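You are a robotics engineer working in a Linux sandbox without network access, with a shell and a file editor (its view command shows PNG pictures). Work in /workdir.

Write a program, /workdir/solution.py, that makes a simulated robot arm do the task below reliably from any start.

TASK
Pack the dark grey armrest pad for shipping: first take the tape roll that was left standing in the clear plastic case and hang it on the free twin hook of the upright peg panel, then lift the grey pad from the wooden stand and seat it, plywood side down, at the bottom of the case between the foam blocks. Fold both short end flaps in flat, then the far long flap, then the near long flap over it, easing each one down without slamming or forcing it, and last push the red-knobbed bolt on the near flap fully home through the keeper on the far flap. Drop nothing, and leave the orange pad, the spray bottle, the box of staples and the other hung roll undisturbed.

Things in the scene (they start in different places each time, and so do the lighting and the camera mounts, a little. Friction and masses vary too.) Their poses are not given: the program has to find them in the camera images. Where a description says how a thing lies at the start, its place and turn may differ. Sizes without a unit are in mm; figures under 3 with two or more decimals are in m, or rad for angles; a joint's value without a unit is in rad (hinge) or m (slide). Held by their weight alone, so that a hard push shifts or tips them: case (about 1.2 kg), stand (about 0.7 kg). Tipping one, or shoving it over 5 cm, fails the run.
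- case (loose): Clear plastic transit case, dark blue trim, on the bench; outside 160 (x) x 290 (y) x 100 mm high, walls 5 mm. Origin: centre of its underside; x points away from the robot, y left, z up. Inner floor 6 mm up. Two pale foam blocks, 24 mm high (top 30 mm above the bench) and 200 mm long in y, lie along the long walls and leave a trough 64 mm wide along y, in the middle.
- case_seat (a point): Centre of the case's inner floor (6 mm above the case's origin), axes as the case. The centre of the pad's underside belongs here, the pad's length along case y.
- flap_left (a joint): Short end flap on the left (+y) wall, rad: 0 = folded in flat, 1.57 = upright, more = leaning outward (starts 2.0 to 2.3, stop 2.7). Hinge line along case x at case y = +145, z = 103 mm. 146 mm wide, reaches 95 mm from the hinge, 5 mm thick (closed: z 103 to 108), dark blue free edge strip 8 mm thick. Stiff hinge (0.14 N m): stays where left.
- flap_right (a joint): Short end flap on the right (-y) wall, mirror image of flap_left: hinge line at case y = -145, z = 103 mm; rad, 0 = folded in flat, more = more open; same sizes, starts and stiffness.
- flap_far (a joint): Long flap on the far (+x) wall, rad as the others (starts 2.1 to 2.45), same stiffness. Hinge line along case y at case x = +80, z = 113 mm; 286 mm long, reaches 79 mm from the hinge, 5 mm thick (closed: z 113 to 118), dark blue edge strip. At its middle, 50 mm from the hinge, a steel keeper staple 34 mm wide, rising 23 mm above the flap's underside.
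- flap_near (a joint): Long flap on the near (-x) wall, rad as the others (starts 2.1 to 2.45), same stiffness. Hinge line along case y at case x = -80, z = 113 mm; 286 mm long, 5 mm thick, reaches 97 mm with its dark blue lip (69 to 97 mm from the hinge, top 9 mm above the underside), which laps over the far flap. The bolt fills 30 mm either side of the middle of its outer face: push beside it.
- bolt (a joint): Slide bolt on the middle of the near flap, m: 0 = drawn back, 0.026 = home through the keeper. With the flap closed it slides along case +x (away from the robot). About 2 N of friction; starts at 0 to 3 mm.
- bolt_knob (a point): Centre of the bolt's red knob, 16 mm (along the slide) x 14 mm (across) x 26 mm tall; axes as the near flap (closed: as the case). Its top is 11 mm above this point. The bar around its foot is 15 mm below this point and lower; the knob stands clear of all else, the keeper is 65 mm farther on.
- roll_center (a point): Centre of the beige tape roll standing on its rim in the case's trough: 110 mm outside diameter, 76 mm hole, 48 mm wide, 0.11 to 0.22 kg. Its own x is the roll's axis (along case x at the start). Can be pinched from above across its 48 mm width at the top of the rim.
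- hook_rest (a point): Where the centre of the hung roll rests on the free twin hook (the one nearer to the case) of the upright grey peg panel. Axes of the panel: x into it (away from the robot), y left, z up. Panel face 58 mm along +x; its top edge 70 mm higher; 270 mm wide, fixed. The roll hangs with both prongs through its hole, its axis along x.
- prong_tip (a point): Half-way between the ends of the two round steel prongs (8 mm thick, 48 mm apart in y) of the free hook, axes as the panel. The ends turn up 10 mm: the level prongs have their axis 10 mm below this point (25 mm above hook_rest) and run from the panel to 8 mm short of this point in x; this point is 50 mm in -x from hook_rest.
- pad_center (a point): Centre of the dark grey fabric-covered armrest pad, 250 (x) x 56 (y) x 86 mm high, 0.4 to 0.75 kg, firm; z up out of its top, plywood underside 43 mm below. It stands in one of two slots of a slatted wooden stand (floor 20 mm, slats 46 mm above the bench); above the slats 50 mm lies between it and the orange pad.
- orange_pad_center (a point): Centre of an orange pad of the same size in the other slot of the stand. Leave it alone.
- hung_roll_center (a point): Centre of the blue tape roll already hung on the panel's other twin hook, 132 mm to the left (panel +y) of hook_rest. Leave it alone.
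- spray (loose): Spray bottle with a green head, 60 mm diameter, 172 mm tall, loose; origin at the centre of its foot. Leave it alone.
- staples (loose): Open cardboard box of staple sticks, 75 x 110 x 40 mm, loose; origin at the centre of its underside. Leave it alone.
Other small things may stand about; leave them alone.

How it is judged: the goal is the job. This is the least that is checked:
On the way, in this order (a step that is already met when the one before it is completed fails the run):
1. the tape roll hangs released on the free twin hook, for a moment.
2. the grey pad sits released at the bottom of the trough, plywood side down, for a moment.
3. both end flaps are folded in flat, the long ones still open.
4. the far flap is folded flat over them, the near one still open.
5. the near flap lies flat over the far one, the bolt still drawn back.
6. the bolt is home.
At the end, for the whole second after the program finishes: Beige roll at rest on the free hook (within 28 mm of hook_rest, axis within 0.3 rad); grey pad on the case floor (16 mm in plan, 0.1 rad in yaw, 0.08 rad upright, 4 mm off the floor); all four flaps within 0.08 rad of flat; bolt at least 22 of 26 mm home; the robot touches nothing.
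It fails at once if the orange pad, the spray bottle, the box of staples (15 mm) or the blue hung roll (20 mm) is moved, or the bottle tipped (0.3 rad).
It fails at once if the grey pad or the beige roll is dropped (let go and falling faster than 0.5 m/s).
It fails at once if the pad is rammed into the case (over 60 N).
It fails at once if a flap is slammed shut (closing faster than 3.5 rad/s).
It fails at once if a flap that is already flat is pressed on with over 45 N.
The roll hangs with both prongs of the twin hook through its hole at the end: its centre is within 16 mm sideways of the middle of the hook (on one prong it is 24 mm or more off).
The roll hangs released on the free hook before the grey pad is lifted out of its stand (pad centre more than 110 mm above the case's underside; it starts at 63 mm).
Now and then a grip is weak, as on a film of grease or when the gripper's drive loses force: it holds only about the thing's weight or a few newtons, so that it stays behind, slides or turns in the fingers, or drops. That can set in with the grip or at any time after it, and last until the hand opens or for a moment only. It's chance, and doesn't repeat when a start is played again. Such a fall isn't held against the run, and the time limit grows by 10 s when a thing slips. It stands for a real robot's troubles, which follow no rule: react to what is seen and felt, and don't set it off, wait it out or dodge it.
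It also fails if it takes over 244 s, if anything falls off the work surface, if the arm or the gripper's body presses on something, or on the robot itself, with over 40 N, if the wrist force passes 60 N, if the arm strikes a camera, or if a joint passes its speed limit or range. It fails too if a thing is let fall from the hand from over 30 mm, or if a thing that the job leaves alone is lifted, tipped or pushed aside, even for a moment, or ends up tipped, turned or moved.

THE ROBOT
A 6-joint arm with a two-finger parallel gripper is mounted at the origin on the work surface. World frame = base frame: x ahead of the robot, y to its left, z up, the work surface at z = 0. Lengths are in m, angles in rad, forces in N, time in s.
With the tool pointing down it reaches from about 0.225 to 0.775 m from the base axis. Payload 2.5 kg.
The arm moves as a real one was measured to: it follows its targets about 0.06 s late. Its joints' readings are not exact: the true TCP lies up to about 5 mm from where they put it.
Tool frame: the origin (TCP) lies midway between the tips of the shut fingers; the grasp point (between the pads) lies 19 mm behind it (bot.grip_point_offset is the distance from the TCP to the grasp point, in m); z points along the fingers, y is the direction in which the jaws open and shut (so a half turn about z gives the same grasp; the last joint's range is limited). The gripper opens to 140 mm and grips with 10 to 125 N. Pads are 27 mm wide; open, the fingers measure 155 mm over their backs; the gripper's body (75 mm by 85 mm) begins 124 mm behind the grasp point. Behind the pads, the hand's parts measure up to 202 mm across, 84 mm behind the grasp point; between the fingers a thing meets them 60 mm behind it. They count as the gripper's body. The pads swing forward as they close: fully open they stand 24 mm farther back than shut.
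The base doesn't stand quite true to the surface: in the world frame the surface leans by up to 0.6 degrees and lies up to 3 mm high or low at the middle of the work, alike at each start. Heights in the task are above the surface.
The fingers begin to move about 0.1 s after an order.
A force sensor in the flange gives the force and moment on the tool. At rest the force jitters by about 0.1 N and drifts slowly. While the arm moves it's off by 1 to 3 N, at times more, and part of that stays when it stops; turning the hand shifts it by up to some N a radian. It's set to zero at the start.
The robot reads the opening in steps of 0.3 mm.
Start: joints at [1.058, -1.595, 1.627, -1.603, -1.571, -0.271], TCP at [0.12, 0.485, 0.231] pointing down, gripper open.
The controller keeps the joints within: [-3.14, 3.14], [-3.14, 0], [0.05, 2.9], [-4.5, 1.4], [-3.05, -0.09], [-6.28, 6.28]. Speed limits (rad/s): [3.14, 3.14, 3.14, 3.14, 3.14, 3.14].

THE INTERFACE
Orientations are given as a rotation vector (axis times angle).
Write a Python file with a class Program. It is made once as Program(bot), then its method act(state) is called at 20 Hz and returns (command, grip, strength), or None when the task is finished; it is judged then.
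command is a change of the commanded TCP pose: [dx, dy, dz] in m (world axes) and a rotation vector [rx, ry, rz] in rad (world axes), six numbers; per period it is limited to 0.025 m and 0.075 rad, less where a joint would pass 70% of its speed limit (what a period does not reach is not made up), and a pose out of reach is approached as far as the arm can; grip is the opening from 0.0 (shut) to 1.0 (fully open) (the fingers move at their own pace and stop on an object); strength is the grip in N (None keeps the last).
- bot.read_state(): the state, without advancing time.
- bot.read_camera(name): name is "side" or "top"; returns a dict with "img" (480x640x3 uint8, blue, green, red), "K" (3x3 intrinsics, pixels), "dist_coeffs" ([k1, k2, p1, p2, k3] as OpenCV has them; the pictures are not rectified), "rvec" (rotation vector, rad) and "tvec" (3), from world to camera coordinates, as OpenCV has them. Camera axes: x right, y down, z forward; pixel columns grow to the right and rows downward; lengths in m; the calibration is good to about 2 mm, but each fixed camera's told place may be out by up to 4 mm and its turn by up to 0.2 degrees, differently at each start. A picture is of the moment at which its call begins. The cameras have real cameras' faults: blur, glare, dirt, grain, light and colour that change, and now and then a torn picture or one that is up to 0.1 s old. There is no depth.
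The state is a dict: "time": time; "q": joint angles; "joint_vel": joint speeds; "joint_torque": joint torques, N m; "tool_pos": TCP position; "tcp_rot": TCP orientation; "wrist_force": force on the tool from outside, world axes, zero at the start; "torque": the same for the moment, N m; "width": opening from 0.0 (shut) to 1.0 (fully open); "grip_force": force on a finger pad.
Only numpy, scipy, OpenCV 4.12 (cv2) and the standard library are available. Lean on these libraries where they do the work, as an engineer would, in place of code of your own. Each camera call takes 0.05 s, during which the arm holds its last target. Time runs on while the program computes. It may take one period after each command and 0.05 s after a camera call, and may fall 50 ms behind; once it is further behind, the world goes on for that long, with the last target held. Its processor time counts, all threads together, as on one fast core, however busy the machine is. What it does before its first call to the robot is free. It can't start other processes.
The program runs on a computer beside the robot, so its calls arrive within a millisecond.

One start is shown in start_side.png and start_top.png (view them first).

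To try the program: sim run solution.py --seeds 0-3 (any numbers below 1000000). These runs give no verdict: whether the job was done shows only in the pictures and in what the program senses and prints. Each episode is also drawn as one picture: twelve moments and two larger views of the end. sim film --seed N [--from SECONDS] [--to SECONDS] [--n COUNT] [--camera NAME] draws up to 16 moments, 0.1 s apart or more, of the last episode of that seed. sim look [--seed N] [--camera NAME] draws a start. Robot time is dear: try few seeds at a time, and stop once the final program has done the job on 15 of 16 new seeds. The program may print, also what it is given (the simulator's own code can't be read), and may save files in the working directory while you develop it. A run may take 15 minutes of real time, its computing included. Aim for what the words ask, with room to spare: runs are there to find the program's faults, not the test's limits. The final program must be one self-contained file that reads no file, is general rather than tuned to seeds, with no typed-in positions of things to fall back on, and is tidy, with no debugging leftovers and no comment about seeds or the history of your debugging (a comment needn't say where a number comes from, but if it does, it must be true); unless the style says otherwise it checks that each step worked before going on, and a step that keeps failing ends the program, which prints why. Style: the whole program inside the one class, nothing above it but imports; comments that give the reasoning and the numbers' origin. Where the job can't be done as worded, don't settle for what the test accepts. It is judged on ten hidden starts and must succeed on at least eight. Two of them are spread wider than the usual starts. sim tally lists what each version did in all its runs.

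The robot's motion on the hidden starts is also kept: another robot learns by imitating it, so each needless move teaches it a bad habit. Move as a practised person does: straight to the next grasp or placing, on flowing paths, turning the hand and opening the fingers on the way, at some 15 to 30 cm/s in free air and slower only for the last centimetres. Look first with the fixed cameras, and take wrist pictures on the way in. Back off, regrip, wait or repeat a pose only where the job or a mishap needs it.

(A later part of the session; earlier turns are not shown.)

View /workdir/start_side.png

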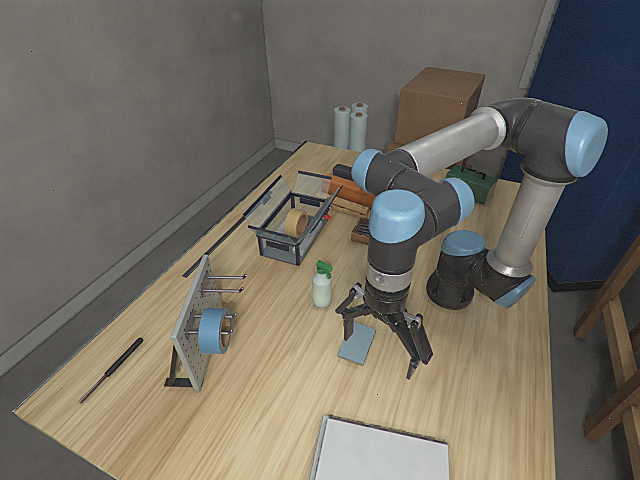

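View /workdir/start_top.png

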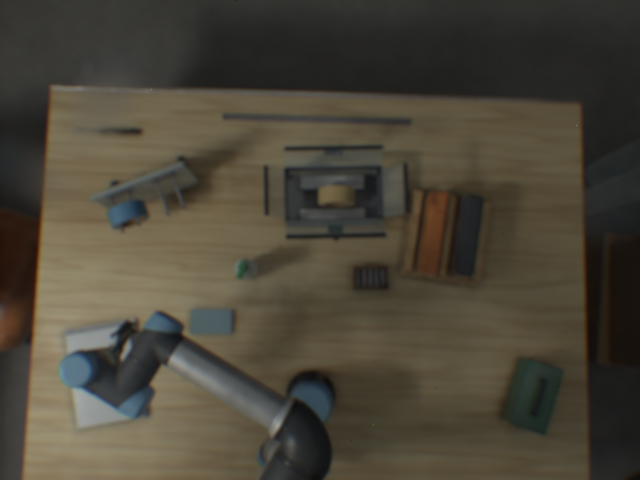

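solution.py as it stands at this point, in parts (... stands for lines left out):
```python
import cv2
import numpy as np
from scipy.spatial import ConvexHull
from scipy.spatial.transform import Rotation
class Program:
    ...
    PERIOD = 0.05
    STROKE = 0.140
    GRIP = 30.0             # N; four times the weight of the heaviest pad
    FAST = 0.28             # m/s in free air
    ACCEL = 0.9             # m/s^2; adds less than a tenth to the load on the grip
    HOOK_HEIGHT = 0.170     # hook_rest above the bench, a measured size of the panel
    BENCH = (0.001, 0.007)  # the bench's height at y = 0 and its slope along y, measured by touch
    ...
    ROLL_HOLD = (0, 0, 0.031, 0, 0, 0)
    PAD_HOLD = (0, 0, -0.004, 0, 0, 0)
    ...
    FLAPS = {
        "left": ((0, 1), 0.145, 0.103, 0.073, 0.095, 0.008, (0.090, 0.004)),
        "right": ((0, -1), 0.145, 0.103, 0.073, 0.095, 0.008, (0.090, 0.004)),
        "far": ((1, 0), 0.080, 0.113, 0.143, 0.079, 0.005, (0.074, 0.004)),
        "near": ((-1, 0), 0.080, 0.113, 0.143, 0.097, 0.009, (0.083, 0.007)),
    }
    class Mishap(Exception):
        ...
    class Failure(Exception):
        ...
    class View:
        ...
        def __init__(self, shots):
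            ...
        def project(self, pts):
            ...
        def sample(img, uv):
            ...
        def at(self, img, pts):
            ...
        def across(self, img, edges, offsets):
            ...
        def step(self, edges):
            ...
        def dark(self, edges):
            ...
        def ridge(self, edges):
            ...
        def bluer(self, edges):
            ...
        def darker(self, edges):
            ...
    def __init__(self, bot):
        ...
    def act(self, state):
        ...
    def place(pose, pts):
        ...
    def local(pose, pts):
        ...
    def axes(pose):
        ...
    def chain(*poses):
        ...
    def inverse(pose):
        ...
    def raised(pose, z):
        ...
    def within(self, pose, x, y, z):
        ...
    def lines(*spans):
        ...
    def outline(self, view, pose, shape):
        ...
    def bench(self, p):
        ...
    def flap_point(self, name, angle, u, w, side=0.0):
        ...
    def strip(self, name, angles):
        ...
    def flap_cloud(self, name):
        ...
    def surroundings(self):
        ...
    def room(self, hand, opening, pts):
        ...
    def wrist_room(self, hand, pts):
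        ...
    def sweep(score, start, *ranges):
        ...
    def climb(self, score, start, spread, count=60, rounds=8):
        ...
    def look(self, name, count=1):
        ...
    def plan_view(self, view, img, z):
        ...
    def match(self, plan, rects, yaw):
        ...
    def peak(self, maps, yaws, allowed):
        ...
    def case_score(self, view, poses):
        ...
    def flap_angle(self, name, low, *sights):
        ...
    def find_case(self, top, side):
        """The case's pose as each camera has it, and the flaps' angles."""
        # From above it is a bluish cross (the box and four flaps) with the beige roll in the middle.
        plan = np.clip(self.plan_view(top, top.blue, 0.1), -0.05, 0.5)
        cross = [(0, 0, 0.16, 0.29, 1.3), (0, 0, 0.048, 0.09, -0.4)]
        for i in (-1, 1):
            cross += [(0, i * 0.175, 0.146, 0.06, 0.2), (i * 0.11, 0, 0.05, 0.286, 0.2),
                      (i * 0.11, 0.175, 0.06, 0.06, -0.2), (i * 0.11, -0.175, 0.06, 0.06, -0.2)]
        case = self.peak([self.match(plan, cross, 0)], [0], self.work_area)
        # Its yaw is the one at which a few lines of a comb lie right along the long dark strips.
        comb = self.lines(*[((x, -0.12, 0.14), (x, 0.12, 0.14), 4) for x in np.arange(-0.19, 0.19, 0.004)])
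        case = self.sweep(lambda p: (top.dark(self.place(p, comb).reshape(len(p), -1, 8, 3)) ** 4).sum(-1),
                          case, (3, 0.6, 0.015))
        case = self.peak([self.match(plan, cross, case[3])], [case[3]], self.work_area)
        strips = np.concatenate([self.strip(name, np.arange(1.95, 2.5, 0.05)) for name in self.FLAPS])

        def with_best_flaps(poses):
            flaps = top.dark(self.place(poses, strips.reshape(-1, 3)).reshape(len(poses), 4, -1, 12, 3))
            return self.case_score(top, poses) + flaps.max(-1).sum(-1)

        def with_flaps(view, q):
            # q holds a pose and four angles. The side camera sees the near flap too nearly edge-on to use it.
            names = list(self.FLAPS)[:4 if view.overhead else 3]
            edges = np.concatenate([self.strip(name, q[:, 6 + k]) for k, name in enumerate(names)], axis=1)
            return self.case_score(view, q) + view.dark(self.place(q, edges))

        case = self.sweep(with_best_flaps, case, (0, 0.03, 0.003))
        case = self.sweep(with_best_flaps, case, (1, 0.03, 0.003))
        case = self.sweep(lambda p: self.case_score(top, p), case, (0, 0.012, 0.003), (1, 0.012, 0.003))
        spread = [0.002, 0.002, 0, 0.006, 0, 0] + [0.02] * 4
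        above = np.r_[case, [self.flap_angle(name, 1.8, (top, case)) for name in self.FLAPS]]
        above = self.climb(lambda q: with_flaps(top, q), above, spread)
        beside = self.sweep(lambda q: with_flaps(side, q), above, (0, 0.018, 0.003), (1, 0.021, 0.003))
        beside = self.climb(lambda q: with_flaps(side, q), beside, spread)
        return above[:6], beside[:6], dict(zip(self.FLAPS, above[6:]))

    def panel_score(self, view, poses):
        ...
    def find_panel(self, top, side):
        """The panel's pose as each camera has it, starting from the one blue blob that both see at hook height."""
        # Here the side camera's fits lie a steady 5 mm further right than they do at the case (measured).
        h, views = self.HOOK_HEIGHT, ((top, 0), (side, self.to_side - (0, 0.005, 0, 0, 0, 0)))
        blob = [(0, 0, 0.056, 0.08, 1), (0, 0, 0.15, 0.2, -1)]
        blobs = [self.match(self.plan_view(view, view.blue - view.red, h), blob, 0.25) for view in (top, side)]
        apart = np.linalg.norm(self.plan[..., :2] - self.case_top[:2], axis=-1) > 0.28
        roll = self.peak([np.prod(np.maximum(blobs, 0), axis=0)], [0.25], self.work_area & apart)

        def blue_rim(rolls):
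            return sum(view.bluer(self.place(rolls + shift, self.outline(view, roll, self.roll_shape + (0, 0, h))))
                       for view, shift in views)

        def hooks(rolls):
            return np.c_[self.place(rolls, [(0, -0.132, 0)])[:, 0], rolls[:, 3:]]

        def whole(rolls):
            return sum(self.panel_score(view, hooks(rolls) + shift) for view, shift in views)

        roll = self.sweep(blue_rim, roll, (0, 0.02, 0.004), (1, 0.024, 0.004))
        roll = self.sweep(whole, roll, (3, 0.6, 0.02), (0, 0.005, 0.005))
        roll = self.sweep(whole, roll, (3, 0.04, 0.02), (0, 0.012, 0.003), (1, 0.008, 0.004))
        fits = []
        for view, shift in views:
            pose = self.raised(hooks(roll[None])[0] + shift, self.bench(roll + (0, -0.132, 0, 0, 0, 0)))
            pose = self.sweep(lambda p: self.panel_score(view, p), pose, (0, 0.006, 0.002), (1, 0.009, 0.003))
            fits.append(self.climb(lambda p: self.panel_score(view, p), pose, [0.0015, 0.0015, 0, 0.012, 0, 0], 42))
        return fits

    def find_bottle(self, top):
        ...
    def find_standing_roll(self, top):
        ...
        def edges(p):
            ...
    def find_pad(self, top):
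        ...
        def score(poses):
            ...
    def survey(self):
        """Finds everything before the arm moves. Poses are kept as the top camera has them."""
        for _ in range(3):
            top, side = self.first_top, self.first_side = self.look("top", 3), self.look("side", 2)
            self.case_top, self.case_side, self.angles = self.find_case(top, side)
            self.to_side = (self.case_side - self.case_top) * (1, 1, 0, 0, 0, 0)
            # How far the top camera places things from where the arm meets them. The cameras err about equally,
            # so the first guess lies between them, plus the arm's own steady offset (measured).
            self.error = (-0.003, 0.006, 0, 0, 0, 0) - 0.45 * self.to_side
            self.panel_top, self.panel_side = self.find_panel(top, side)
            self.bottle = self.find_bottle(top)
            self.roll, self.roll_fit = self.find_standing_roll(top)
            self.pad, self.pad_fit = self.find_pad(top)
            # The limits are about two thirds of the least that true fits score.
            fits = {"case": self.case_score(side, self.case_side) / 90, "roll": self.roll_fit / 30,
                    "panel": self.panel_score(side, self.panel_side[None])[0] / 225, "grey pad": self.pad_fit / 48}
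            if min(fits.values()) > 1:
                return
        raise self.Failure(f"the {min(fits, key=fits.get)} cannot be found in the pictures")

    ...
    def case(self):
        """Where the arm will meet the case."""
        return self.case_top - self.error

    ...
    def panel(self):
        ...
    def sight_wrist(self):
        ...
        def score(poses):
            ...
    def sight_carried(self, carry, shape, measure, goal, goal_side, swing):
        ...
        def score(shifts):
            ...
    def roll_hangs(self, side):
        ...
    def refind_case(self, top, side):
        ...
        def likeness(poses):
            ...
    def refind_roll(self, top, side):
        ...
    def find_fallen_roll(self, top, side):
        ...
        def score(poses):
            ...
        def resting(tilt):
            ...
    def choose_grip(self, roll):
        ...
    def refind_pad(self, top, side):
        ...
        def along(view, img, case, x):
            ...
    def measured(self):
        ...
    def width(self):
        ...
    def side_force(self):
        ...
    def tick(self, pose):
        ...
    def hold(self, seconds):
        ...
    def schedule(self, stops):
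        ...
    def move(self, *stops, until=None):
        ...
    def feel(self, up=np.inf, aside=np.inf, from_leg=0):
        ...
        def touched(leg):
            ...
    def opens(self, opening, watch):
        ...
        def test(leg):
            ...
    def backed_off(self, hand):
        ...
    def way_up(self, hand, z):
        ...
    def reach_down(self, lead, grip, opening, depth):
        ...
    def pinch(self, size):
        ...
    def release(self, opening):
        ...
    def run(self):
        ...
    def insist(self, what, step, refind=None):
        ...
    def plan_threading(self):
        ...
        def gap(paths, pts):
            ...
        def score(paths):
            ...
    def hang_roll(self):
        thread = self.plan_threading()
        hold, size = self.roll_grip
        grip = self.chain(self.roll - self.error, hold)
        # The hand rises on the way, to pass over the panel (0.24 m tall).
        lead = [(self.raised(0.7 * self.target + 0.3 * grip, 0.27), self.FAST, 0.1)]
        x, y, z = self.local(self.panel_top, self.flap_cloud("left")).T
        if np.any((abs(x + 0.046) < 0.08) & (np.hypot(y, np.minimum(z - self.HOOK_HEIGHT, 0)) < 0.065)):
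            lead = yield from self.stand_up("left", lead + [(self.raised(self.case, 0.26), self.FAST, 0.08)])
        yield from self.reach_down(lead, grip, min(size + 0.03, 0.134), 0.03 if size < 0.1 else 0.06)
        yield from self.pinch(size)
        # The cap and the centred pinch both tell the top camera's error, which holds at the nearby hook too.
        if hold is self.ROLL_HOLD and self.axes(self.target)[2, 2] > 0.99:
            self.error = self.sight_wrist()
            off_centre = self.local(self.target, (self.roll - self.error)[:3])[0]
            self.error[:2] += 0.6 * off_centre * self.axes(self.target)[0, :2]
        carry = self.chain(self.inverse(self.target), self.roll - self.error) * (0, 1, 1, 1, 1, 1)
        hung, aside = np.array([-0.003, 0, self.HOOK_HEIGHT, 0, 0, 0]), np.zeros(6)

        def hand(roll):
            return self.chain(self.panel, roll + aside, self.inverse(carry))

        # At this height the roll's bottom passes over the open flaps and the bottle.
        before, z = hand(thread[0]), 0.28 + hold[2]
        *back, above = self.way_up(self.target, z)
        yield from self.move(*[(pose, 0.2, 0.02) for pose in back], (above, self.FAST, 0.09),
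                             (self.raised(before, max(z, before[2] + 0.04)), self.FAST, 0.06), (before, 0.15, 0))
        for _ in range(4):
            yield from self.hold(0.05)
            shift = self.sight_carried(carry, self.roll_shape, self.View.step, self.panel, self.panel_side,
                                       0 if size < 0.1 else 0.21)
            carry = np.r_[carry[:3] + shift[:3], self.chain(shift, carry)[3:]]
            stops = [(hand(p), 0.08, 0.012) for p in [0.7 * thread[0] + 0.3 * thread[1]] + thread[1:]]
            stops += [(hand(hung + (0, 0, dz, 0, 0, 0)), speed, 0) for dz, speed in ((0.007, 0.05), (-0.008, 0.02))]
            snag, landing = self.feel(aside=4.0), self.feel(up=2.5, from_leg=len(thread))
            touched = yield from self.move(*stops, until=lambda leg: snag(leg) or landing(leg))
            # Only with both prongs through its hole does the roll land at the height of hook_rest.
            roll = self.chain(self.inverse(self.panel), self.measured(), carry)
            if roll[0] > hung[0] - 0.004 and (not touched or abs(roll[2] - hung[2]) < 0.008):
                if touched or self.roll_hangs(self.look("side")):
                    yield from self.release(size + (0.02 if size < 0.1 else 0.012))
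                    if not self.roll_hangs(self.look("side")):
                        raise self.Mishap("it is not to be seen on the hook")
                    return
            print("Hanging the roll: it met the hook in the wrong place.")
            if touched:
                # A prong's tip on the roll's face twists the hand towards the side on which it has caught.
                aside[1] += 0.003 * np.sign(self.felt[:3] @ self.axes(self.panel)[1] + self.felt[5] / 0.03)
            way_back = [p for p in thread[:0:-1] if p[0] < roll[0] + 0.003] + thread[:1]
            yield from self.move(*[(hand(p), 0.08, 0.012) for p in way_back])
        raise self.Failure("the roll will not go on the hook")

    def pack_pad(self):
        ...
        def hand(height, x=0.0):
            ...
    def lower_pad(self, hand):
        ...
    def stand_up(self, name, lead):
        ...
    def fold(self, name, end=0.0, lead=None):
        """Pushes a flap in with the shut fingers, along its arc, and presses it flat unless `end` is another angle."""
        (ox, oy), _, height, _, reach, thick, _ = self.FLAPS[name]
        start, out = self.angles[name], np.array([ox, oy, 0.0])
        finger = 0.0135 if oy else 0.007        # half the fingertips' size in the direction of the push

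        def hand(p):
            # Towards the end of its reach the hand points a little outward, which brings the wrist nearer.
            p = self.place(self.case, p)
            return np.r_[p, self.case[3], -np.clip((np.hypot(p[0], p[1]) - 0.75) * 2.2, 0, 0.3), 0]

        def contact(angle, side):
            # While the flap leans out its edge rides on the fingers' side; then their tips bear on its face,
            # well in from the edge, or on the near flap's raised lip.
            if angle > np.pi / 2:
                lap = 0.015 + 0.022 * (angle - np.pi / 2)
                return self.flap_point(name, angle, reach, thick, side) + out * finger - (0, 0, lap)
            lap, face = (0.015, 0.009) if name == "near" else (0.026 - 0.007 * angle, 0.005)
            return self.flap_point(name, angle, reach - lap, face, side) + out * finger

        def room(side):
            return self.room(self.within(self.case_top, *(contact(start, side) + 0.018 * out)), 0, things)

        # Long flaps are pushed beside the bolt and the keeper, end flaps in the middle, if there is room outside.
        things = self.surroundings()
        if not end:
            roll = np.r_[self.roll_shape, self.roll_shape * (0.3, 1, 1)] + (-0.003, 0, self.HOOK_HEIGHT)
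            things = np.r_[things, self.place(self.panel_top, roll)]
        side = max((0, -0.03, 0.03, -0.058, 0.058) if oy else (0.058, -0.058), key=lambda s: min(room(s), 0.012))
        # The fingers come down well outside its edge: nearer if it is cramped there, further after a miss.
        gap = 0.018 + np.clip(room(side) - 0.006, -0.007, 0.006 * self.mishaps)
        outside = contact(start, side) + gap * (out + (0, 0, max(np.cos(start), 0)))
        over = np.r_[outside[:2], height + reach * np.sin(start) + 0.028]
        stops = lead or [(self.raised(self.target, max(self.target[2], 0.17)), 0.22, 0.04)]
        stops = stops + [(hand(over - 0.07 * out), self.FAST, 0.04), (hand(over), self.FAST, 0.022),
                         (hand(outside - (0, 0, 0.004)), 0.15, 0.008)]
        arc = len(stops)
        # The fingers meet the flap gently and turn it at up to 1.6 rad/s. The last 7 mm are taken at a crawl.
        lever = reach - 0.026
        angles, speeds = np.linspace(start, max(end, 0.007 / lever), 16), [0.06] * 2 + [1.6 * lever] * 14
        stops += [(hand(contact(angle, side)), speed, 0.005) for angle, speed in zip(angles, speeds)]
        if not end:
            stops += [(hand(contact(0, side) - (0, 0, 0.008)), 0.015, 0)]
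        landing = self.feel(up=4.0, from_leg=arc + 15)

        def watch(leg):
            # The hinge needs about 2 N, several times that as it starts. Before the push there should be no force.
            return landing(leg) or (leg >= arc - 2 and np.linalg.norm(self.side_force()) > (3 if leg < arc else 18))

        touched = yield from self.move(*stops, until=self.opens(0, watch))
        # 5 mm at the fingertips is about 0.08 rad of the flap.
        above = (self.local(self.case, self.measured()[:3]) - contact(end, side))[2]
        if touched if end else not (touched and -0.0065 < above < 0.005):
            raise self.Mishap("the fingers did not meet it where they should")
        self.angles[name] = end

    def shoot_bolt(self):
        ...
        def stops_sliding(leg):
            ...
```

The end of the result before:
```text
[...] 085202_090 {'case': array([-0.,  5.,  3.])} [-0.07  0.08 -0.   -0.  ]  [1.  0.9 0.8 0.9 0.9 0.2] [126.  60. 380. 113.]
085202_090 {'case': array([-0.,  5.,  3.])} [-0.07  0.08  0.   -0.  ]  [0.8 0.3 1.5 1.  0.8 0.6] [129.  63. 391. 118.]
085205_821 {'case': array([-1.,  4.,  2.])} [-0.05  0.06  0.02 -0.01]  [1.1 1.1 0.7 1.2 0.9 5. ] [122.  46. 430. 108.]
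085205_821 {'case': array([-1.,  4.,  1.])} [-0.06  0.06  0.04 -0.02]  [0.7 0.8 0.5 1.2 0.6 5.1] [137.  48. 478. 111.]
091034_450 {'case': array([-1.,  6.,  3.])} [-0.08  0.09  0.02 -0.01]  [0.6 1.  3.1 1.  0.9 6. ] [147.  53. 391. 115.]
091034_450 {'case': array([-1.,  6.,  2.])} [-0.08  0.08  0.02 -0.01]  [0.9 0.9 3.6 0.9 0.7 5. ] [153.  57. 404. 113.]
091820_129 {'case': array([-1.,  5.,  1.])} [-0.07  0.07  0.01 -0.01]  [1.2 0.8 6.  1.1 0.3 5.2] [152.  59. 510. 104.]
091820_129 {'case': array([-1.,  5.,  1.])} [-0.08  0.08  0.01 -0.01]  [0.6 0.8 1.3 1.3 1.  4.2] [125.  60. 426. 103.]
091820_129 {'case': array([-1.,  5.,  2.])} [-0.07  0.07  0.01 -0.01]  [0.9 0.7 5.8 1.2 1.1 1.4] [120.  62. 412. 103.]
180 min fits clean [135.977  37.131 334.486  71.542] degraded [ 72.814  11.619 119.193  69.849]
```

```bash
cd /workdir && python3 - <<'E'
s=open('solution.py').read()
def rep(a,b,n=1):
    global s
    assert s.count(a)==n,(s.count(a),a); s=s.replace(a,b)
rep('''        case = self.peak([self.match(plan, cross, 0)], [0], self.work_area)
''','''        clear_of_arm = self.work_area & (self.plan[..., 1] < 0.4)       # which starts on the left and is bluish too
        case = self.peak([self.match(plan, cross, 0)], [0], clear_of_arm)
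''')
rep("[case[3]], self.work_area)","[case[3]], clear_of_arm)")
rep('''        apart = np.linalg.norm(self.plan[..., :2] - self.case_top[:2], axis=-1) > 0.28
        roll = self.peak([np.prod(np.maximum(blobs, 0), axis=0)], [0.25], self.work_area & apart)
''','''        # The blue roll is left of the free hook, and that is the one nearer the case: so both are left of the case.
        left_of_case = self.plan[..., 1] > self.case_top[1] + 0.26
        roll = self.peak([np.prod(np.maximum(blobs, 0), axis=0)], [0.25], self.work_area & left_of_case)
''')
rep("self.roll_fit / 30","self.roll_fit / 25")
rep('''        """Where the arm will meet the case."""
        return self.case_top - self.error''','''        """Where the arm will meet the case."""
        return np.r_[(self.case_top - self.error)[:3], (self.case_top + self.case_side)[3:] / 2]''')
rep('''            # Towards the end of its reach the hand points a little outward, which brings the wrist nearer.
            p = self.place(self.case, p)
            return np.r_[p, self.case[3], -np.clip((np.hypot(p[0], p[1]) - 0.75) * 2.2, 0, 0.3), 0]''','''            # Towards the end of its reach the hand points a little outward, which brings the wrist nearer.
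            # It tilts about the place, 30 mm up the fingers, where the flap's edge will touch.
            x, y, z = self.place(self.case, p)
            tilt = np.clip((np.hypot(x, y) - 0.75) * 2.2, 0, 0.3)
            return np.array([x + 0.03 * tilt, y, z, self.case[3], -tilt, 0])''')
rep('''        side = max((0, -0.03, 0.03, -0.058, 0.058) if oy else (0.058, -0.058), key=lambda s: min(room(s), 0.012))
''','''        sides = (0, -0.03, 0.03, -0.058, 0.058) if oy else (0.058, -0.058, 0.11, -0.11)
        side = max(sides, key=lambda s: min(room(s), 0.012))
''')
rep('''        # At this height the roll's bottom passes over the open flaps and the bottle.
        before, z = hand(thread[0]), 0.28 + hold[2]
''','''        # At height z the roll's bottom passes over the open flaps and the bottle. It comes down from a little
        # further out than where it stops, so that the rounded corner does not cut across the prongs' tips.
        before, further_out, z = hand(thread[0]), hand(thread[0] - (0.015, 0, 0, 0, 0, 0)), 0.28 + hold[2]
''')
rep("(self.raised(before, max(z, before[2] + 0.04)), self.FAST, 0.06), (before, 0.15, 0))","(self.raised(further_out, max(z, before[2] + 0.04)), self.FAST, 0.06), (before, 0.15, 0))")
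open('solution.py','w').write(s)
E
awk 'length>120{print FILENAME": "FNR": "length}' solution.py; python3 -m pyflakes solution.py 2>&1 | head; cd dev; OMP_NUM_THREADS=1 python3 t34.py | grep -v "'case': array(\[[ -]*[01]\., *-\?[456]\." ; cd ..; sed -n 500,660p solution.py
```

```bash
cd /workdir && sed -n 815,1110p solution.py
```

```text
cap1 {'pad': array([ 4., -0.,  1.])} [-0.02  0.03 -0.    0.  ]  [0.8 0.7 5.1 0.6 1.  2.9] [144.  53. 376.  97.]
cap15 {'pad': array([ 4., -2.,  6.])} [-0.02  0.02  0.   -0.  ]  [0.6 1.  2.8 0.7 0.2 0.3] [136.  56. 385. 104.]
180 min fits clean [135.977  37.131 334.486  71.542] degraded [115.591  35.165 283.466  69.867]
        return self.error + 0.8 * news * believable

    def sight_carried(self, carry, shape, measure, goal, goal_side, swing):
        """How far the thing in the hand has slid, and swung about the jaws' axis, from its believed pose `carry`.

        The side camera sees it next to its goal, so that camera's own error drops out.
        """
        side = self.look("side")
        hand = self.chain(goal_side, self.inverse(goal), self.measured())

        def score(shifts):
            rot = (Rotation.from_euler("ZYX", hand[3:]) * Rotation.from_euler("ZYX", shifts[:, 3:])
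                   * Rotation.from_euler("ZYX", carry[3:]))
            poses = np.c_[self.place(hand, carry[:3] + shifts[:, :3]), rot.as_euler("ZYX")]
            # One view says little about depth, so shifts cost something; a slide down the fingers may be of any length.
            doubt = (np.maximum(shifts[:, :3] / (0.002, 0.003, 0.0025), (-np.inf, -np.inf, -2.8)) ** 2).sum(axis=1)
            return measure(side, self.place(poses, self.outline(side, poses.mean(axis=0), shape))) - 0.5 * doubt

        shift = np.array([0, 0, -0.015, 0, 0, 0])
        shift = self.sweep(score, shift, (0, 0.003, 0.003), (2, 0.024, 0.003), (5, swing, 0.07))
        shift = self.sweep(score, shift, (0, 0.004, 0.002), (1, 0.012, 0.002), (2, 0.004, 0.004))
        return self.climb(score, shift, [0.001, 0.0015, 0.0015, 0, 0, swing / 20], 48, 6)

    def roll_hangs(self, side):
        """Whether the side camera sees a roll's outline on the free hook that was not there at the start."""
        rest = self.within(self.panel_side, 0, 0, self.HOOK_HEIGHT)
        x, y = np.mgrid[-0.024:0.025:0.002, -0.008:0.009:0.002].reshape(2, -1)
        edges = self.place(rest, self.outline(side, rest, self.roll_shape) + np.c_[x, y, 0 * x][:, None])
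        # A hung roll adds 25 or more, even between the fingers; an empty hook next to nothing.
        return (side.step(edges) - self.first_side.step(edges)).max() > 13

    # ------------------------------------------------------------------ finding things again after a mishap

    def refind_case(self, top, side):
        """Follows the case if it was knocked, by matching its rim to the first picture, and re-reads the open flaps."""
        x, y = np.mgrid[-0.09:0.091:0.004, -0.156:0.157:0.004].reshape(2, -1)
        rim = np.c_[x, y, 0 * x + 0.1][(abs(x) > 0.066) | (abs(y) > 0.13)]
        # Only fine detail is compared, as the light may have changed.
        now, first = (view.light / (cv2.blur(view.light, (7, 7)) + 0.05) for view in (top, self.first_top))
        first = self.first_top.at(first, self.place(self.first_case, rim))

        def likeness(poses):
            return -np.sqrt(abs(top.at(now, self.place(poses, rim)) - first) + 0.02).sum(axis=1)

        case = self.sweep(likeness, self.case_top, (0, 0.025, 0.005), (1, 0.025, 0.005), (3, 0.08, 0.04))
        moved = self.climb(likeness, case, [0.002, 0.002, 0, 0.015, 0, 0]) - self.case_top
        self.case_top, self.case_side = self.case_top + moved, self.case_side + moved
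        for name, angle in self.angles.items():
            if angle:
                self.angles[name] = self.flap_angle(name, 0.1, (top, self.case_top), (side, self.case_side))

    def refind_roll(self, top, side):
        """Returns True if the roll has come to hang on the hook; otherwise finds it and chooses how to take it."""
        if self.roll_hangs(side):
            return True
        roll, fit = self.find_standing_roll(top)
        if fit > 0.85 * self.roll_fit:
            self.roll, self.roll_grip = roll, (self.ROLL_HOLD, 0.048)
            return False
        for _ in range(6):
            roll, believable = self.find_fallen_roll(top, side)
            # It may still be rolling. The search takes a second or two: is it still there in a new picture?
            edges = self.place(roll + self.to_side, self.outline(side, roll + self.to_side, self.roll_shape))
            earlier, top, side = side, self.look("top", 3), self.look("side", 2)
            if believable and side.step(edges) > 0.93 * earlier.step(edges):
                self.roll, self.roll_grip = self.choose_grip(roll)
                return False
        raise self.Failure("the fallen roll is nowhere to be seen at rest")

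    def find_fallen_roll(self, top, side):
        """The pose of a roll that stands, leans or lies flat in the case or on the bench, and whether it fits well."""
        offset = abs(self.local(self.case_top, self.plan.reshape(-1, 3))).reshape(self.plan.shape)[..., :2]
        inside, outside = np.all(offset < (0.04, 0.1), axis=-1), np.any(offset > (0.13, 0.19), axis=-1)
        beige, at_first = (-cv2.blur(self.plan_view(view, view.blue, 0.07), (9, 9)) for view in (top, self.first_top))
        in_case = beige[inside].max() > (at_first[inside].max() + at_first[inside].min()) / 2
        views = ((top, self.first_top, 0), (side, self.first_side, self.to_side))
        if in_case:
            spot, floors = self.peak([beige], [0], inside), (0.012, 0.03)
        else:
            # On the wood its colour is no help; it is where both pictures have changed, away from the arm.
            change = [self.plan_view(now, np.linalg.norm(now.colour - first.colour, axis=-1), 0.04).clip(max=0.25)
                      for now, first, _ in views]
            allowed = outside & self.work_area & (np.hypot(self.plan[..., 0], self.plan[..., 1]) > 0.42)
            spot, floors = self.peak([np.prod([cv2.blur(c, (11, 11)) for c in change], axis=0)], [0], allowed), (0,)
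        turn = self.lines((0, 2 * np.pi, 12))

        def score(poses):
            total = 0
            for now, first, shift in views:
                # Its silhouette and the near mouth of its hole. Edges that were always on the bench hardly count.
                middle = poses.mean(axis=0) + shift
                face = 0.024 * np.sign(self.local(middle, now.eye)[0])
                hole = np.c_[face + 0 * turn, 0.038 * np.cos(turn), 0.038 * np.sin(turn)]
                edges = self.place(poses + shift, np.r_[self.outline(now, middle, self.roll_shape), hole])
                total = total + now.step(edges) - (0 if in_case else 0.7 * first.step(edges))
            return total

        def resting(tilt):
            return 0.055 * abs(np.cos(tilt)) + 0.024 * abs(np.sin(tilt))

        starts = [spot + (0, 0, floor + resting(tilt), yaw, tilt, 0) for floor in floors
                  for tilt, n in ((0, 16), (0.4, 12), (0.8, 10), (1.2, 6), (1.56, 1))
                  for yaw in np.arange(n) * 2 * np.pi / n]
        rough = [self.sweep(score, start, (0, 0.025, 0.005), (1, 0.025, 0.005)) for start in starts]
        rough.sort(key=lambda pose: -score(pose[None])[0])
        fine = [self.climb(score, pose, [0.003, 0.003, 0.004, 0.12, 0.1, 0], 60, 10) for pose in rough[:5]]
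        roll = max(fine, key=lambda pose: score(pose[None])[0])
        # Heights from the two views read about 3 mm high; on the bench the tilt gives the height.
        z = roll[2] - 0.003 if in_case else self.bench(roll) + resting(roll[4])
        return self.raised(roll, z), score(roll[None])[0] > (120 if in_case else 60)

    def choose_grip(self, roll):
        """The way to take a fallen roll that leaves most room and tilts the hand least.

        A roll that leans or lies flat is taken across its diameter, with the fingers at a slant to its axis;
        the hand then keeps that slant, leaning back from the panel, to hang it.
        """
        grips = [(self.ROLL_HOLD, 0.048)]
        # Open that wide the fingertips stand some 14 mm short of the TCP; this puts them 8 mm past the roll's centre.
        grips += [((0.022 * np.sin(lean) - 0.004, 0, -0.022 * np.cos(lean), way * np.pi / 2, 0, -way * lean), 0.110)
                  for lean in (0.5, 0.75, 1.0) for way in (1, -1)]
        things = np.concatenate([self.surroundings()] + [self.flap_cloud(name) for name in self.FLAPS])
        best, best_merit = None, -np.inf
        for flip, spin in np.mgrid[0:2, 0:36].reshape(2, -1).T * (np.pi, np.pi / 18):
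            pose = self.chain(roll, (0, 0, 0, flip, 0, spin))
            for hold, size in grips:
                hand = self.chain(pose, hold)
                tilt = np.arccos(min(self.axes(hand)[2, 2], 1))
                if tilt > 0.95 or abs(hand[4]) > 0.35:
                    continue
                back = self.backed_off(hand)
                path = np.r_[np.linspace(hand, back, 6), np.linspace(back, self.raised(back, 0.3), 4)[1:]]
                room = min(min(self.room(p, size + 0.024, things), self.wrist_room(p, things) - 0.01) for p in path)
                for p in path[2:]:      # the roll needs room too, once it is off what it lay against
                    x, y, z = self.local(self.chain(p, self.inverse(hold)), things).T
                    room = min(room, np.maximum(abs(x) - 0.024, np.hypot(y, z) - 0.055).min() + 0.003)
                merit = min(room, 0.012) - 0.008 * tilt - 0.001 * abs(hand[3] - hold[3]) - 0.05 * size
                if room > 0.002 and merit > best_merit:
                    best, best_merit = (pose, (hold, size)), merit
        if best is None:
            raise self.Failure("the roll has fallen where the hand has no room to take it")
        return best

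    def refind_pad(self, top, side):
        """Finds the pad upright in its slot or in the trough. Once toppled it cannot be righted with this hand."""
        pad, fit = self.find_pad(top)
        if fit > 0.85 * self.pad_fit and np.linalg.norm(pad[:2] - self.pad[:2]) < 0.04:
            self.pad = pad
            return False

        def along(view, img, case, x):
            return np.median(view.at(img, self.place(case, np.linspace((x, -0.08, 0.03), (x, 0.04, 0.03), 12))))

        # Upright in the trough, it shows no plywood, leaves both pale blocks in view from above
        # and hides the far one from the side.
        blue = [along(top, top.blue, self.case_top, x) for x in np.arange(-0.052, 0.06, 0.004)]
        near, middle, far = (along(top, top.light, self.case_top, x) for x in (-0.044, 0.008, 0.058))
        hidden = along(side, side.light, self.case_side, 0.05) < 0.7 * far
        if min(blue) < 0.4 * np.median(blue) or min(near, far) < 1.4 * middle or not hidden:
            raise self.Failure("the grey pad has fallen over and cannot be taken up again")
        self.pad = self.within(self.case_top, 0, 0, 0.049)
```

```text
                break

    # ------------------------------------------------------------------ the job

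    def run(self):
        self.target = self.measured()
        self.survey()
        self.first_case = self.case_top
        yield from self.insist("Hanging the roll", self.hang_roll, self.refind_roll)
        yield from self.insist("Seating the pad", self.pack_pad, self.refind_pad)
        for name in ("right", "left", "far", "near"):
            yield from self.insist(f"Folding the {name} flap", lambda: self.fold(name))
        yield from self.insist("Pushing the bolt home", self.shoot_bolt)
        print("Packed.")

    def insist(self, what, step, refind=None):
        """Does a step. After a mishap the arm draws in, out of the cameras' way, looks again and tries again."""
        self.mishaps = 0
        while True:
            try:
                return (yield from step())
            except self.Mishap as why:
                print(f"{what}: {why}.")
                self.mishaps += 1
            lookout = np.r_[0.27 * self.target[:2] / np.hypot(*self.target[:2]), 0.3, self.target[3], 0, 0]
            stops = [(pose, 0.22, 0.05) for pose in self.way_up(self.target, 0.29)]
            yield from self.move(*stops, (lookout, self.FAST, 0))
            if self.mishaps == 4:
                raise self.Failure(f"{what.lower()} keeps failing")
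            top, side = self.look("top", 3), self.look("side", 2)
            self.refind_case(top, side)
            if refind and refind(top, side):
                return

    def plan_threading(self):
        """The roll's poses, in the panel's frame, from in front of the prongs to just above its rest.

        Usually it goes on upright, with the prongs' tips near the middle of its hole. If the bottle stands in the
        way, the roll comes in higher with its bottom tipped back, and swings upright as it goes on.
        """
        h = self.HOOK_HEIGHT
        bottle = self.local(self.panel_top, self.bottle) - (0, 0, h)
        bottle = bottle[ConvexHull(bottle[:, :2]).vertices]
        bottle = np.r_[bottle, bottle - (0, 0, 0.012)]
        prong = [(-0.05, 0.035)] + [(x, 0.025) for x in np.arange(-0.042, 0.03, 0.01)]
        prongs = np.array([(x, y, z) for y in (-0.024, 0.024) for x, z in prong])
        # A path is five heights above hook_rest and five pitches, at these distances; it is checked in between too.
        knots = np.array([-0.092, -0.07, -0.048, -0.026, -0.003])
        xs = np.linspace(knots[0], knots[-1], 17)
        between = np.array([np.interp(xs, knots, row) for row in np.eye(5)])

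        def gap(paths, pts):
            # The roll's wall is a 48 x 17 mm rectangle turned about the axis at a radius of 46.5 mm.
            z, pitch = (paths[:, :5] @ between)[..., None], (paths[:, 5:] @ between)[..., None]
            dx, dz = pts[:, 0] - xs[:, None], pts[:, 2] - z
            along = abs(dx * np.cos(pitch) - dz * np.sin(pitch)) - 0.024
            radial = abs(np.hypot(pts[:, 1], dx * np.sin(pitch) + dz * np.cos(pitch)) - 0.0465) - 0.0085
            outside = np.hypot(np.maximum(along, 0), np.maximum(radial, 0))
            return (outside + np.minimum(np.maximum(along, radial), 0)).min(axis=-1)

        def score(paths):
            # Keep clear of both, on a smooth path, without leaning the hand far over the panel.
            risk = np.exp((0.004 - gap(paths, prongs)) / 0.003) + np.exp((0.002 - gap(paths, bottle)) / 0.003)
            z, pitch = paths[:, :5], paths[:, 5:]
            kinks = (100 * np.diff(z, 2) ** 2 + 0.3 * np.diff(pitch, 2) ** 2).sum(axis=1)
            lean = (0.1 * pitch ** 2 + 50 * np.maximum(pitch - 0.55, 0) ** 2).sum(axis=1)
            return -np.log(risk.mean(axis=1)) - kinks - lean

        path = np.r_[0.032, 0.032, 0.031, 0.03, 0.026, np.zeros(5)]
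        if gap(path[None], bottle).min() < 0.012:
            tipped = np.r_[0.085, 0.06, 0.04, 0.03, 0.026, 0.5, 0.5, 0.35, 0.15, 0]
            path = self.climb(score, tipped, [0.006] * 4 + [0.003] + [0.1] * 4 + [0], 90, 14)
        return [np.array([x, 0, h + z, 0, pitch, 0]) for x, z, pitch in zip(knots, path[:5], path[5:])]

    def hang_roll(self):
        thread = self.plan_threading()
        hold, size = self.roll_grip
        grip = self.chain(self.roll - self.error, hold)
        # The hand rises on the way, to pass over the panel (0.24 m tall).
        lead = [(self.raised(0.7 * self.target + 0.3 * grip, 0.27), self.FAST, 0.1)]
        x, y, z = self.local(self.panel_top, self.flap_cloud("left")).T
        if np.any((abs(x + 0.046) < 0.08) & (np.hypot(y, np.minimum(z - self.HOOK_HEIGHT, 0)) < 0.065)):
            lead = yield from self.stand_up("left", lead + [(self.raised(self.case, 0.26), self.FAST, 0.08)])
        yield from self.reach_down(lead, grip, min(size + 0.03, 0.134), 0.03 if size < 0.1 else 0.06)
        yield from self.pinch(size)
        # The cap and the centred pinch both tell the top camera's error, which holds at the nearby hook too.
        if hold is self.ROLL_HOLD and self.axes(self.target)[2, 2] > 0.99:
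            self.error = self.sight_wrist()
            off_centre = self.local(self.target, (self.roll - self.error)[:3])[0]
            self.error[:2] += 0.6 * off_centre * self.axes(self.target)[0, :2]
        carry = self.chain(self.inverse(self.target), self.roll - self.error) * (0, 1, 1, 1, 1, 1)
        hung, aside = np.array([-0.003, 0, self.HOOK_HEIGHT, 0, 0, 0]), np.zeros(6)

        def hand(roll):
            return self.chain(self.panel, roll + aside, self.inverse(carry))

        # At height z the roll's bottom passes over the open flaps and the bottle. It comes down from a little
        # further out than where it stops, so that the rounded corner does not cut across the prongs' tips.
        before, further_out, z = hand(thread[0]), hand(thread[0] - (0.015, 0, 0, 0, 0, 0)), 0.28 + hold[2]
        *back, above = self.way_up(self.target, z)
        yield from self.move(*[(pose, 0.2, 0.02) for pose in back], (above, self.FAST, 0.09),
                             (self.raised(further_out, max(z, before[2] + 0.04)), self.FAST, 0.06), (before, 0.15, 0))
        for _ in range(4):
            yield from self.hold(0.05)
            shift = self.sight_carried(carry, self.roll_shape, self.View.step, self.panel, self.panel_side,
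                                       0 if size < 0.1 else 0.21)
            carry = np.r_[carry[:3] + shift[:3], self.chain(shift, carry)[3:]]
            stops = [(hand(p), 0.08, 0.012) for p in [0.7 * thread[0] + 0.3 * thread[1]] + thread[1:]]
            stops += [(hand(hung + (0, 0, dz, 0, 0, 0)), speed, 0) for dz, speed in ((0.007, 0.05), (-0.008, 0.02))]
            snag, landing = self.feel(aside=4.0), self.feel(up=2.5, from_leg=len(thread))
            touched = yield from self.move(*stops, until=lambda leg: snag(leg) or landing(leg))
            # Only with both prongs through its hole does the roll land at the height of hook_rest.
            roll = self.chain(self.inverse(self.panel), self.measured(), carry)
            if roll[0] > hung[0] - 0.004 and (not touched or abs(roll[2] - hung[2]) < 0.008):
                if touched or self.roll_hangs(self.look("side")):
                    yield from self.release(size + (0.02 if size < 0.1 else 0.012))
                    if not self.roll_hangs(self.look("side")):
                        raise self.Mishap("it is not to be seen on the hook")
                    return
            print("Hanging the roll: it met the hook in the wrong place.")
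            if touched:
                # A prong's tip on the roll's face twists the hand towards the side on which it has caught.
                aside[1] += 0.003 * np.sign(self.felt[:3] @ self.axes(self.panel)[1] + self.felt[5] / 0.03)
            way_back = [p for p in thread[:0:-1] if p[0] < roll[0] + 0.003] + thread[:1]
            yield from self.move(*[(hand(p), 0.08, 0.012) for p in way_back])
        raise self.Failure("the roll will not go on the hook")

    def pack_pad(self):
        lead = [(self.raised(self.target, 0.29), 0.2, 0.04)]
        x, y, z = self.local(self.pad, self.flap_cloud("right")).T
        in_stand = np.linalg.norm(self.pad[:2] - self.case_top[:2]) > 0.05
        # The right flap may lean over the pad, or over the space that the hand needs beside the pad's middle.
        if in_stand and np.any((z > 0.07) & (abs(x) < np.where(abs(y) < 0.05, 0.09, 0.04)) & (abs(y) < 0.137)):
            lead = yield from self.stand_up("right", lead)
        # Open 86 mm, each finger has 15 mm of play and as much again to the orange pad or the case's wall.
        yield from self.reach_down(lead, self.chain(self.pad - self.error, self.PAD_HOLD), 0.086, 0.048)
        yield from self.pinch(0.056)
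        carry = self.chain(self.inverse(self.target), self.pad - self.sight_wrist()) * (0, 1, 1, 1, 1, 1)

        def hand(height, x=0.0):
            return self.chain(self.within(self.case, x, 0, 0.049 + height), self.inverse(carry))

        # At 0.28 m the pad's underside passes 4 cm over the open flaps.
        over = [(self.raised(self.target, 0.28), self.FAST, 0.07), (self.raised(hand(0), 0.28), self.FAST, 0.04)]
        for stops in (over if in_stand else [], [], []):
            # Just over the rim, the side camera checks that it still sits in the hand as it was taken.
            yield from self.move(*stops, (hand(0.14), 0.2, 0))
            yield from self.hold(0.05)
            shift = self.sight_carried(carry, self.pad_shape, self.View.darker, self.case, self.case_side, 0.49)
            if np.any(abs(shift[[1, 2, 5]]) > (0.006, 0.006, 0.08)):
                print("Seating the pad: it has moved in the fingers.")
                carry[1:] += shift[1:]
            if (yield from self.lower_pad(hand)):
                yield from self.release(0.076)
                return
            print("Seating the pad: it met something on the way down.")
        raise self.Failure("the pad will not go into the case")

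    def lower_pad(self, hand):
        """Lowers the pad until it lands. Returns True if that is on the floor, False if it is well above the foam."""
        stops, offsets, x = [(hand(0.115), 0.15, 0.02), (hand(0.031), 0.15, 0)], [], 0.0
        for tried in range(7):
            # Slow where it might land: on the foam, 24 mm up, and on the floor.
            stops += [(hand(0.019, x), 0.03, 0), (hand(0.006, x), 0.06, 0), (hand(-0.012, x), 0.018, 0)]
            if not (yield from self.move(*stops, until=self.feel(up=4.0))):
                yield from self.release(0.076)
                raise self.Mishap("it slid in the fingers and was not felt to land")
            height = self.measured()[2] - hand(0)[2]
            if not 0.011 < height < 0.045:
                return height <= 0.011
            print("Seating the pad: it stands on the foam.")
            if not tried:
                # The moment that the side force does not account for tells on which edge it stands.
                way = np.sign((0.29 * self.felt[3:5] - 0.24 * self.felt[:2]) @ self.axes(self.case)[0, :2])
                offsets = way * np.array([0.004, -0.004, 0.008, -0.008, 0.012, -0.012, 0])
            x, stops = offsets[tried], []
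            step_aside = (self.within(self.target, 0, 0, 0.004), 0.03, 0), (hand(height + 0.004, x), 0.03, 0)
            if (yield from self.move(*step_aside, until=self.feel(aside=4.0, from_leg=1))):
                # The foam is beside it, not under it: it has slid down in the fingers and is in the trough already.
                yield from self.move((hand(height + 0.004), 0.03, 0), (hand(height - 0.01), 0.018, 0),
                                     until=self.feel(up=4.0, from_leg=1))
                return True
        raise self.Failure("the pad will not go between the foam blocks")

    def stand_up(self, name, lead):
        """Pushes an end flap that leans into the way nearly upright. Returns the first leg of the next move."""
        yield from self.fold(name, 1.68, lead)
        away = self.within(self.target, 0, 0.01 * self.FLAPS[name][0][1], 0)
        return [(self.raised(away, 0.24), 0.15, 0.02)]

    def fold(self, name, end=0.0, lead=None):
        """Pushes a flap in with the shut fingers, along its arc, and presses it flat unless `end` is another angle."""
        (ox, oy), _, height, _, reach, thick, _ = self.FLAPS[name]
        start, out = self.angles[name], np.array([ox, oy, 0.0])
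        finger = 0.0135 if oy else 0.007        # half the fingertips' size in the direction of the push

        def hand(p):
            # Towards the end of its reach the hand points a little outward, which brings the wrist nearer.
            # It tilts about the place, 30 mm up the fingers, where the flap's edge will touch.
            x, y, z = self.place(self.case, p)
            tilt = np.clip((np.hypot(x, y) - 0.75) * 2.2, 0, 0.3)
            return np.array([x + 0.03 * tilt, y, z, self.case[3], -tilt, 0])

        def contact(angle, side):
            # While the flap leans out its edge rides on the fingers' side; then their tips bear on its face,
            # well in from the edge, or on the near flap's raised lip.
            if angle > np.pi / 2:
                lap = 0.015 + 0.022 * (angle - np.pi / 2)
                return self.flap_point(name, angle, reach, thick, side) + out * finger - (0, 0, lap)
            lap, face = (0.015, 0.009) if name == "near" else (0.026 - 0.007 * angle, 0.005)
            return self.flap_point(name, angle, reach - lap, face, side) + out * finger

        def room(side):
            return self.room(self.within(self.case_top, *(contact(start, side) + 0.018 * out)), 0, things)

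        # Long flaps are pushed beside the bolt and the keeper, end flaps in the middle, if there is room outside.
        things = self.surroundings()
        if not end:
            roll = np.r_[self.roll_shape, self.roll_shape * (0.3, 1, 1)] + (-0.003, 0, self.HOOK_HEIGHT)
            things = np.r_[things, self.place(self.panel_top, roll)]
        sides = (0, -0.03, 0.03, -0.058, 0.058) if oy else (0.058, -0.058, 0.11, -0.11)
        side = max(sides, key=lambda s: min(room(s), 0.012))
        # The fingers come down well outside its edge: nearer if it is cramped there, further after a miss.
        gap = 0.018 + np.clip(room(side) - 0.006, -0.007, 0.006 * self.mishaps)
        outside = contact(start, side) + gap * (out + (0, 0, max(np.cos(start), 0)))
        over = np.r_[outside[:2], height + reach * np.sin(start) + 0.028]
        stops = lead or [(self.raised(self.target, max(self.target[2], 0.17)), 0.22, 0.04)]
        stops = stops + [(hand(over - 0.07 * out), self.FAST, 0.04), (hand(over), self.FAST, 0.022),
                         (hand(outside - (0, 0, 0.004)), 0.15, 0.008)]
        arc = len(stops)
        # The fingers meet the flap gently and turn it at up to 1.6 rad/s. The last 7 mm are taken at a crawl.
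        lever = reach - 0.026
        angles, speeds = np.linspace(start, max(end, 0.007 / lever), 16), [0.06] * 2 + [1.6 * lever] * 14
        stops += [(hand(contact(angle, side)), speed, 0.005) for angle, speed in zip(angles, speeds)]
        if not end:
            stops += [(hand(contact(0, side) - (0, 0, 0.008)), 0.015, 0)]
        landing = self.feel(up=4.0, from_leg=arc + 15)

        def watch(leg):
            # The hinge needs about 2 N, several times that as it starts. Before the push there should be no force.
            return landing(leg) or (leg >= arc - 2 and np.linalg.norm(self.side_force()) > (3 if leg < arc else 18))

        touched = yield from self.move(*stops, until=self.opens(0, watch))
        # 5 mm at the fingertips is about 0.08 rad of the flap.
        above = (self.local(self.case, self.measured()[:3]) - contact(end, side))[2]
        if touched if end else not (touched and -0.0065 < above < 0.005):
            raise self.Mishap("the fingers did not meet it where they should")
        self.angles[name] = end

    def shoot_bolt(self):
        """From the near flap's last press, goes round behind the knob and pushes it until the bolt stops."""
        if self.mishaps:
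            # The bolt jammed last time, as it does on the keeper if the flap is not quite down.
            self.angles["near"] = 0.2
            yield from self.fold("near")
        ahead, rest, drag = self.axes(self.case)[0], [], []

        def stops_sliding(leg):
            push = -self.side_force() @ ahead
            if leg < 3:
                rest[:] = [push]
            elif push - rest[0] > 0.8:
                drag.append(push)
                self.knob_met.append(self.local(self.case, self.state["tool_pos"])[0])
            return len(drag) > 3 and push > np.median(drag) + 1.8

        # Measured in the case's frame: the fingertips meet the knob at x = -0.049 and it is home at -0.024.
        # At z = 0.138 they bear on its middle and pass 12 mm over the bar.
        side = self.local(self.case, self.target[:3])[1]
        path = [((-0.03, side, 0.145), 0.15, 0.015), ((-0.068, 0.7 * side, 0.138), 0.15, 0.015),
                ((-0.068, 0, 0.138), 0.15, 0.012), ((-0.056, 0, 0.138), 0.04, 0),
                ((-0.031, 0, 0.138), 0.035, 0), ((-0.012, 0, 0.138), 0.02, 0)]
        stopped = yield from self.move(*[(self.within(self.case, *p), speed, blend) for p, speed, blend in path],
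                                       until=stops_sliding)
        yield from self.move((self.within(self.target, -0.012, 0, 0.004), 0.1, 0.008),
                             (self.within(self.target, -0.02, 0, 0.08), 0.2, 0))
        if not drag:
            raise self.Failure("the fingers did not meet the bolt's knob")
        # The bolt has 23 to 26 mm to go; the first 1 to 2 mm pass before the touch is felt.
        if not stopped or np.ptp(self.knob_met) < 0.020:
            raise self.Mishap("it stopped short of home")
```

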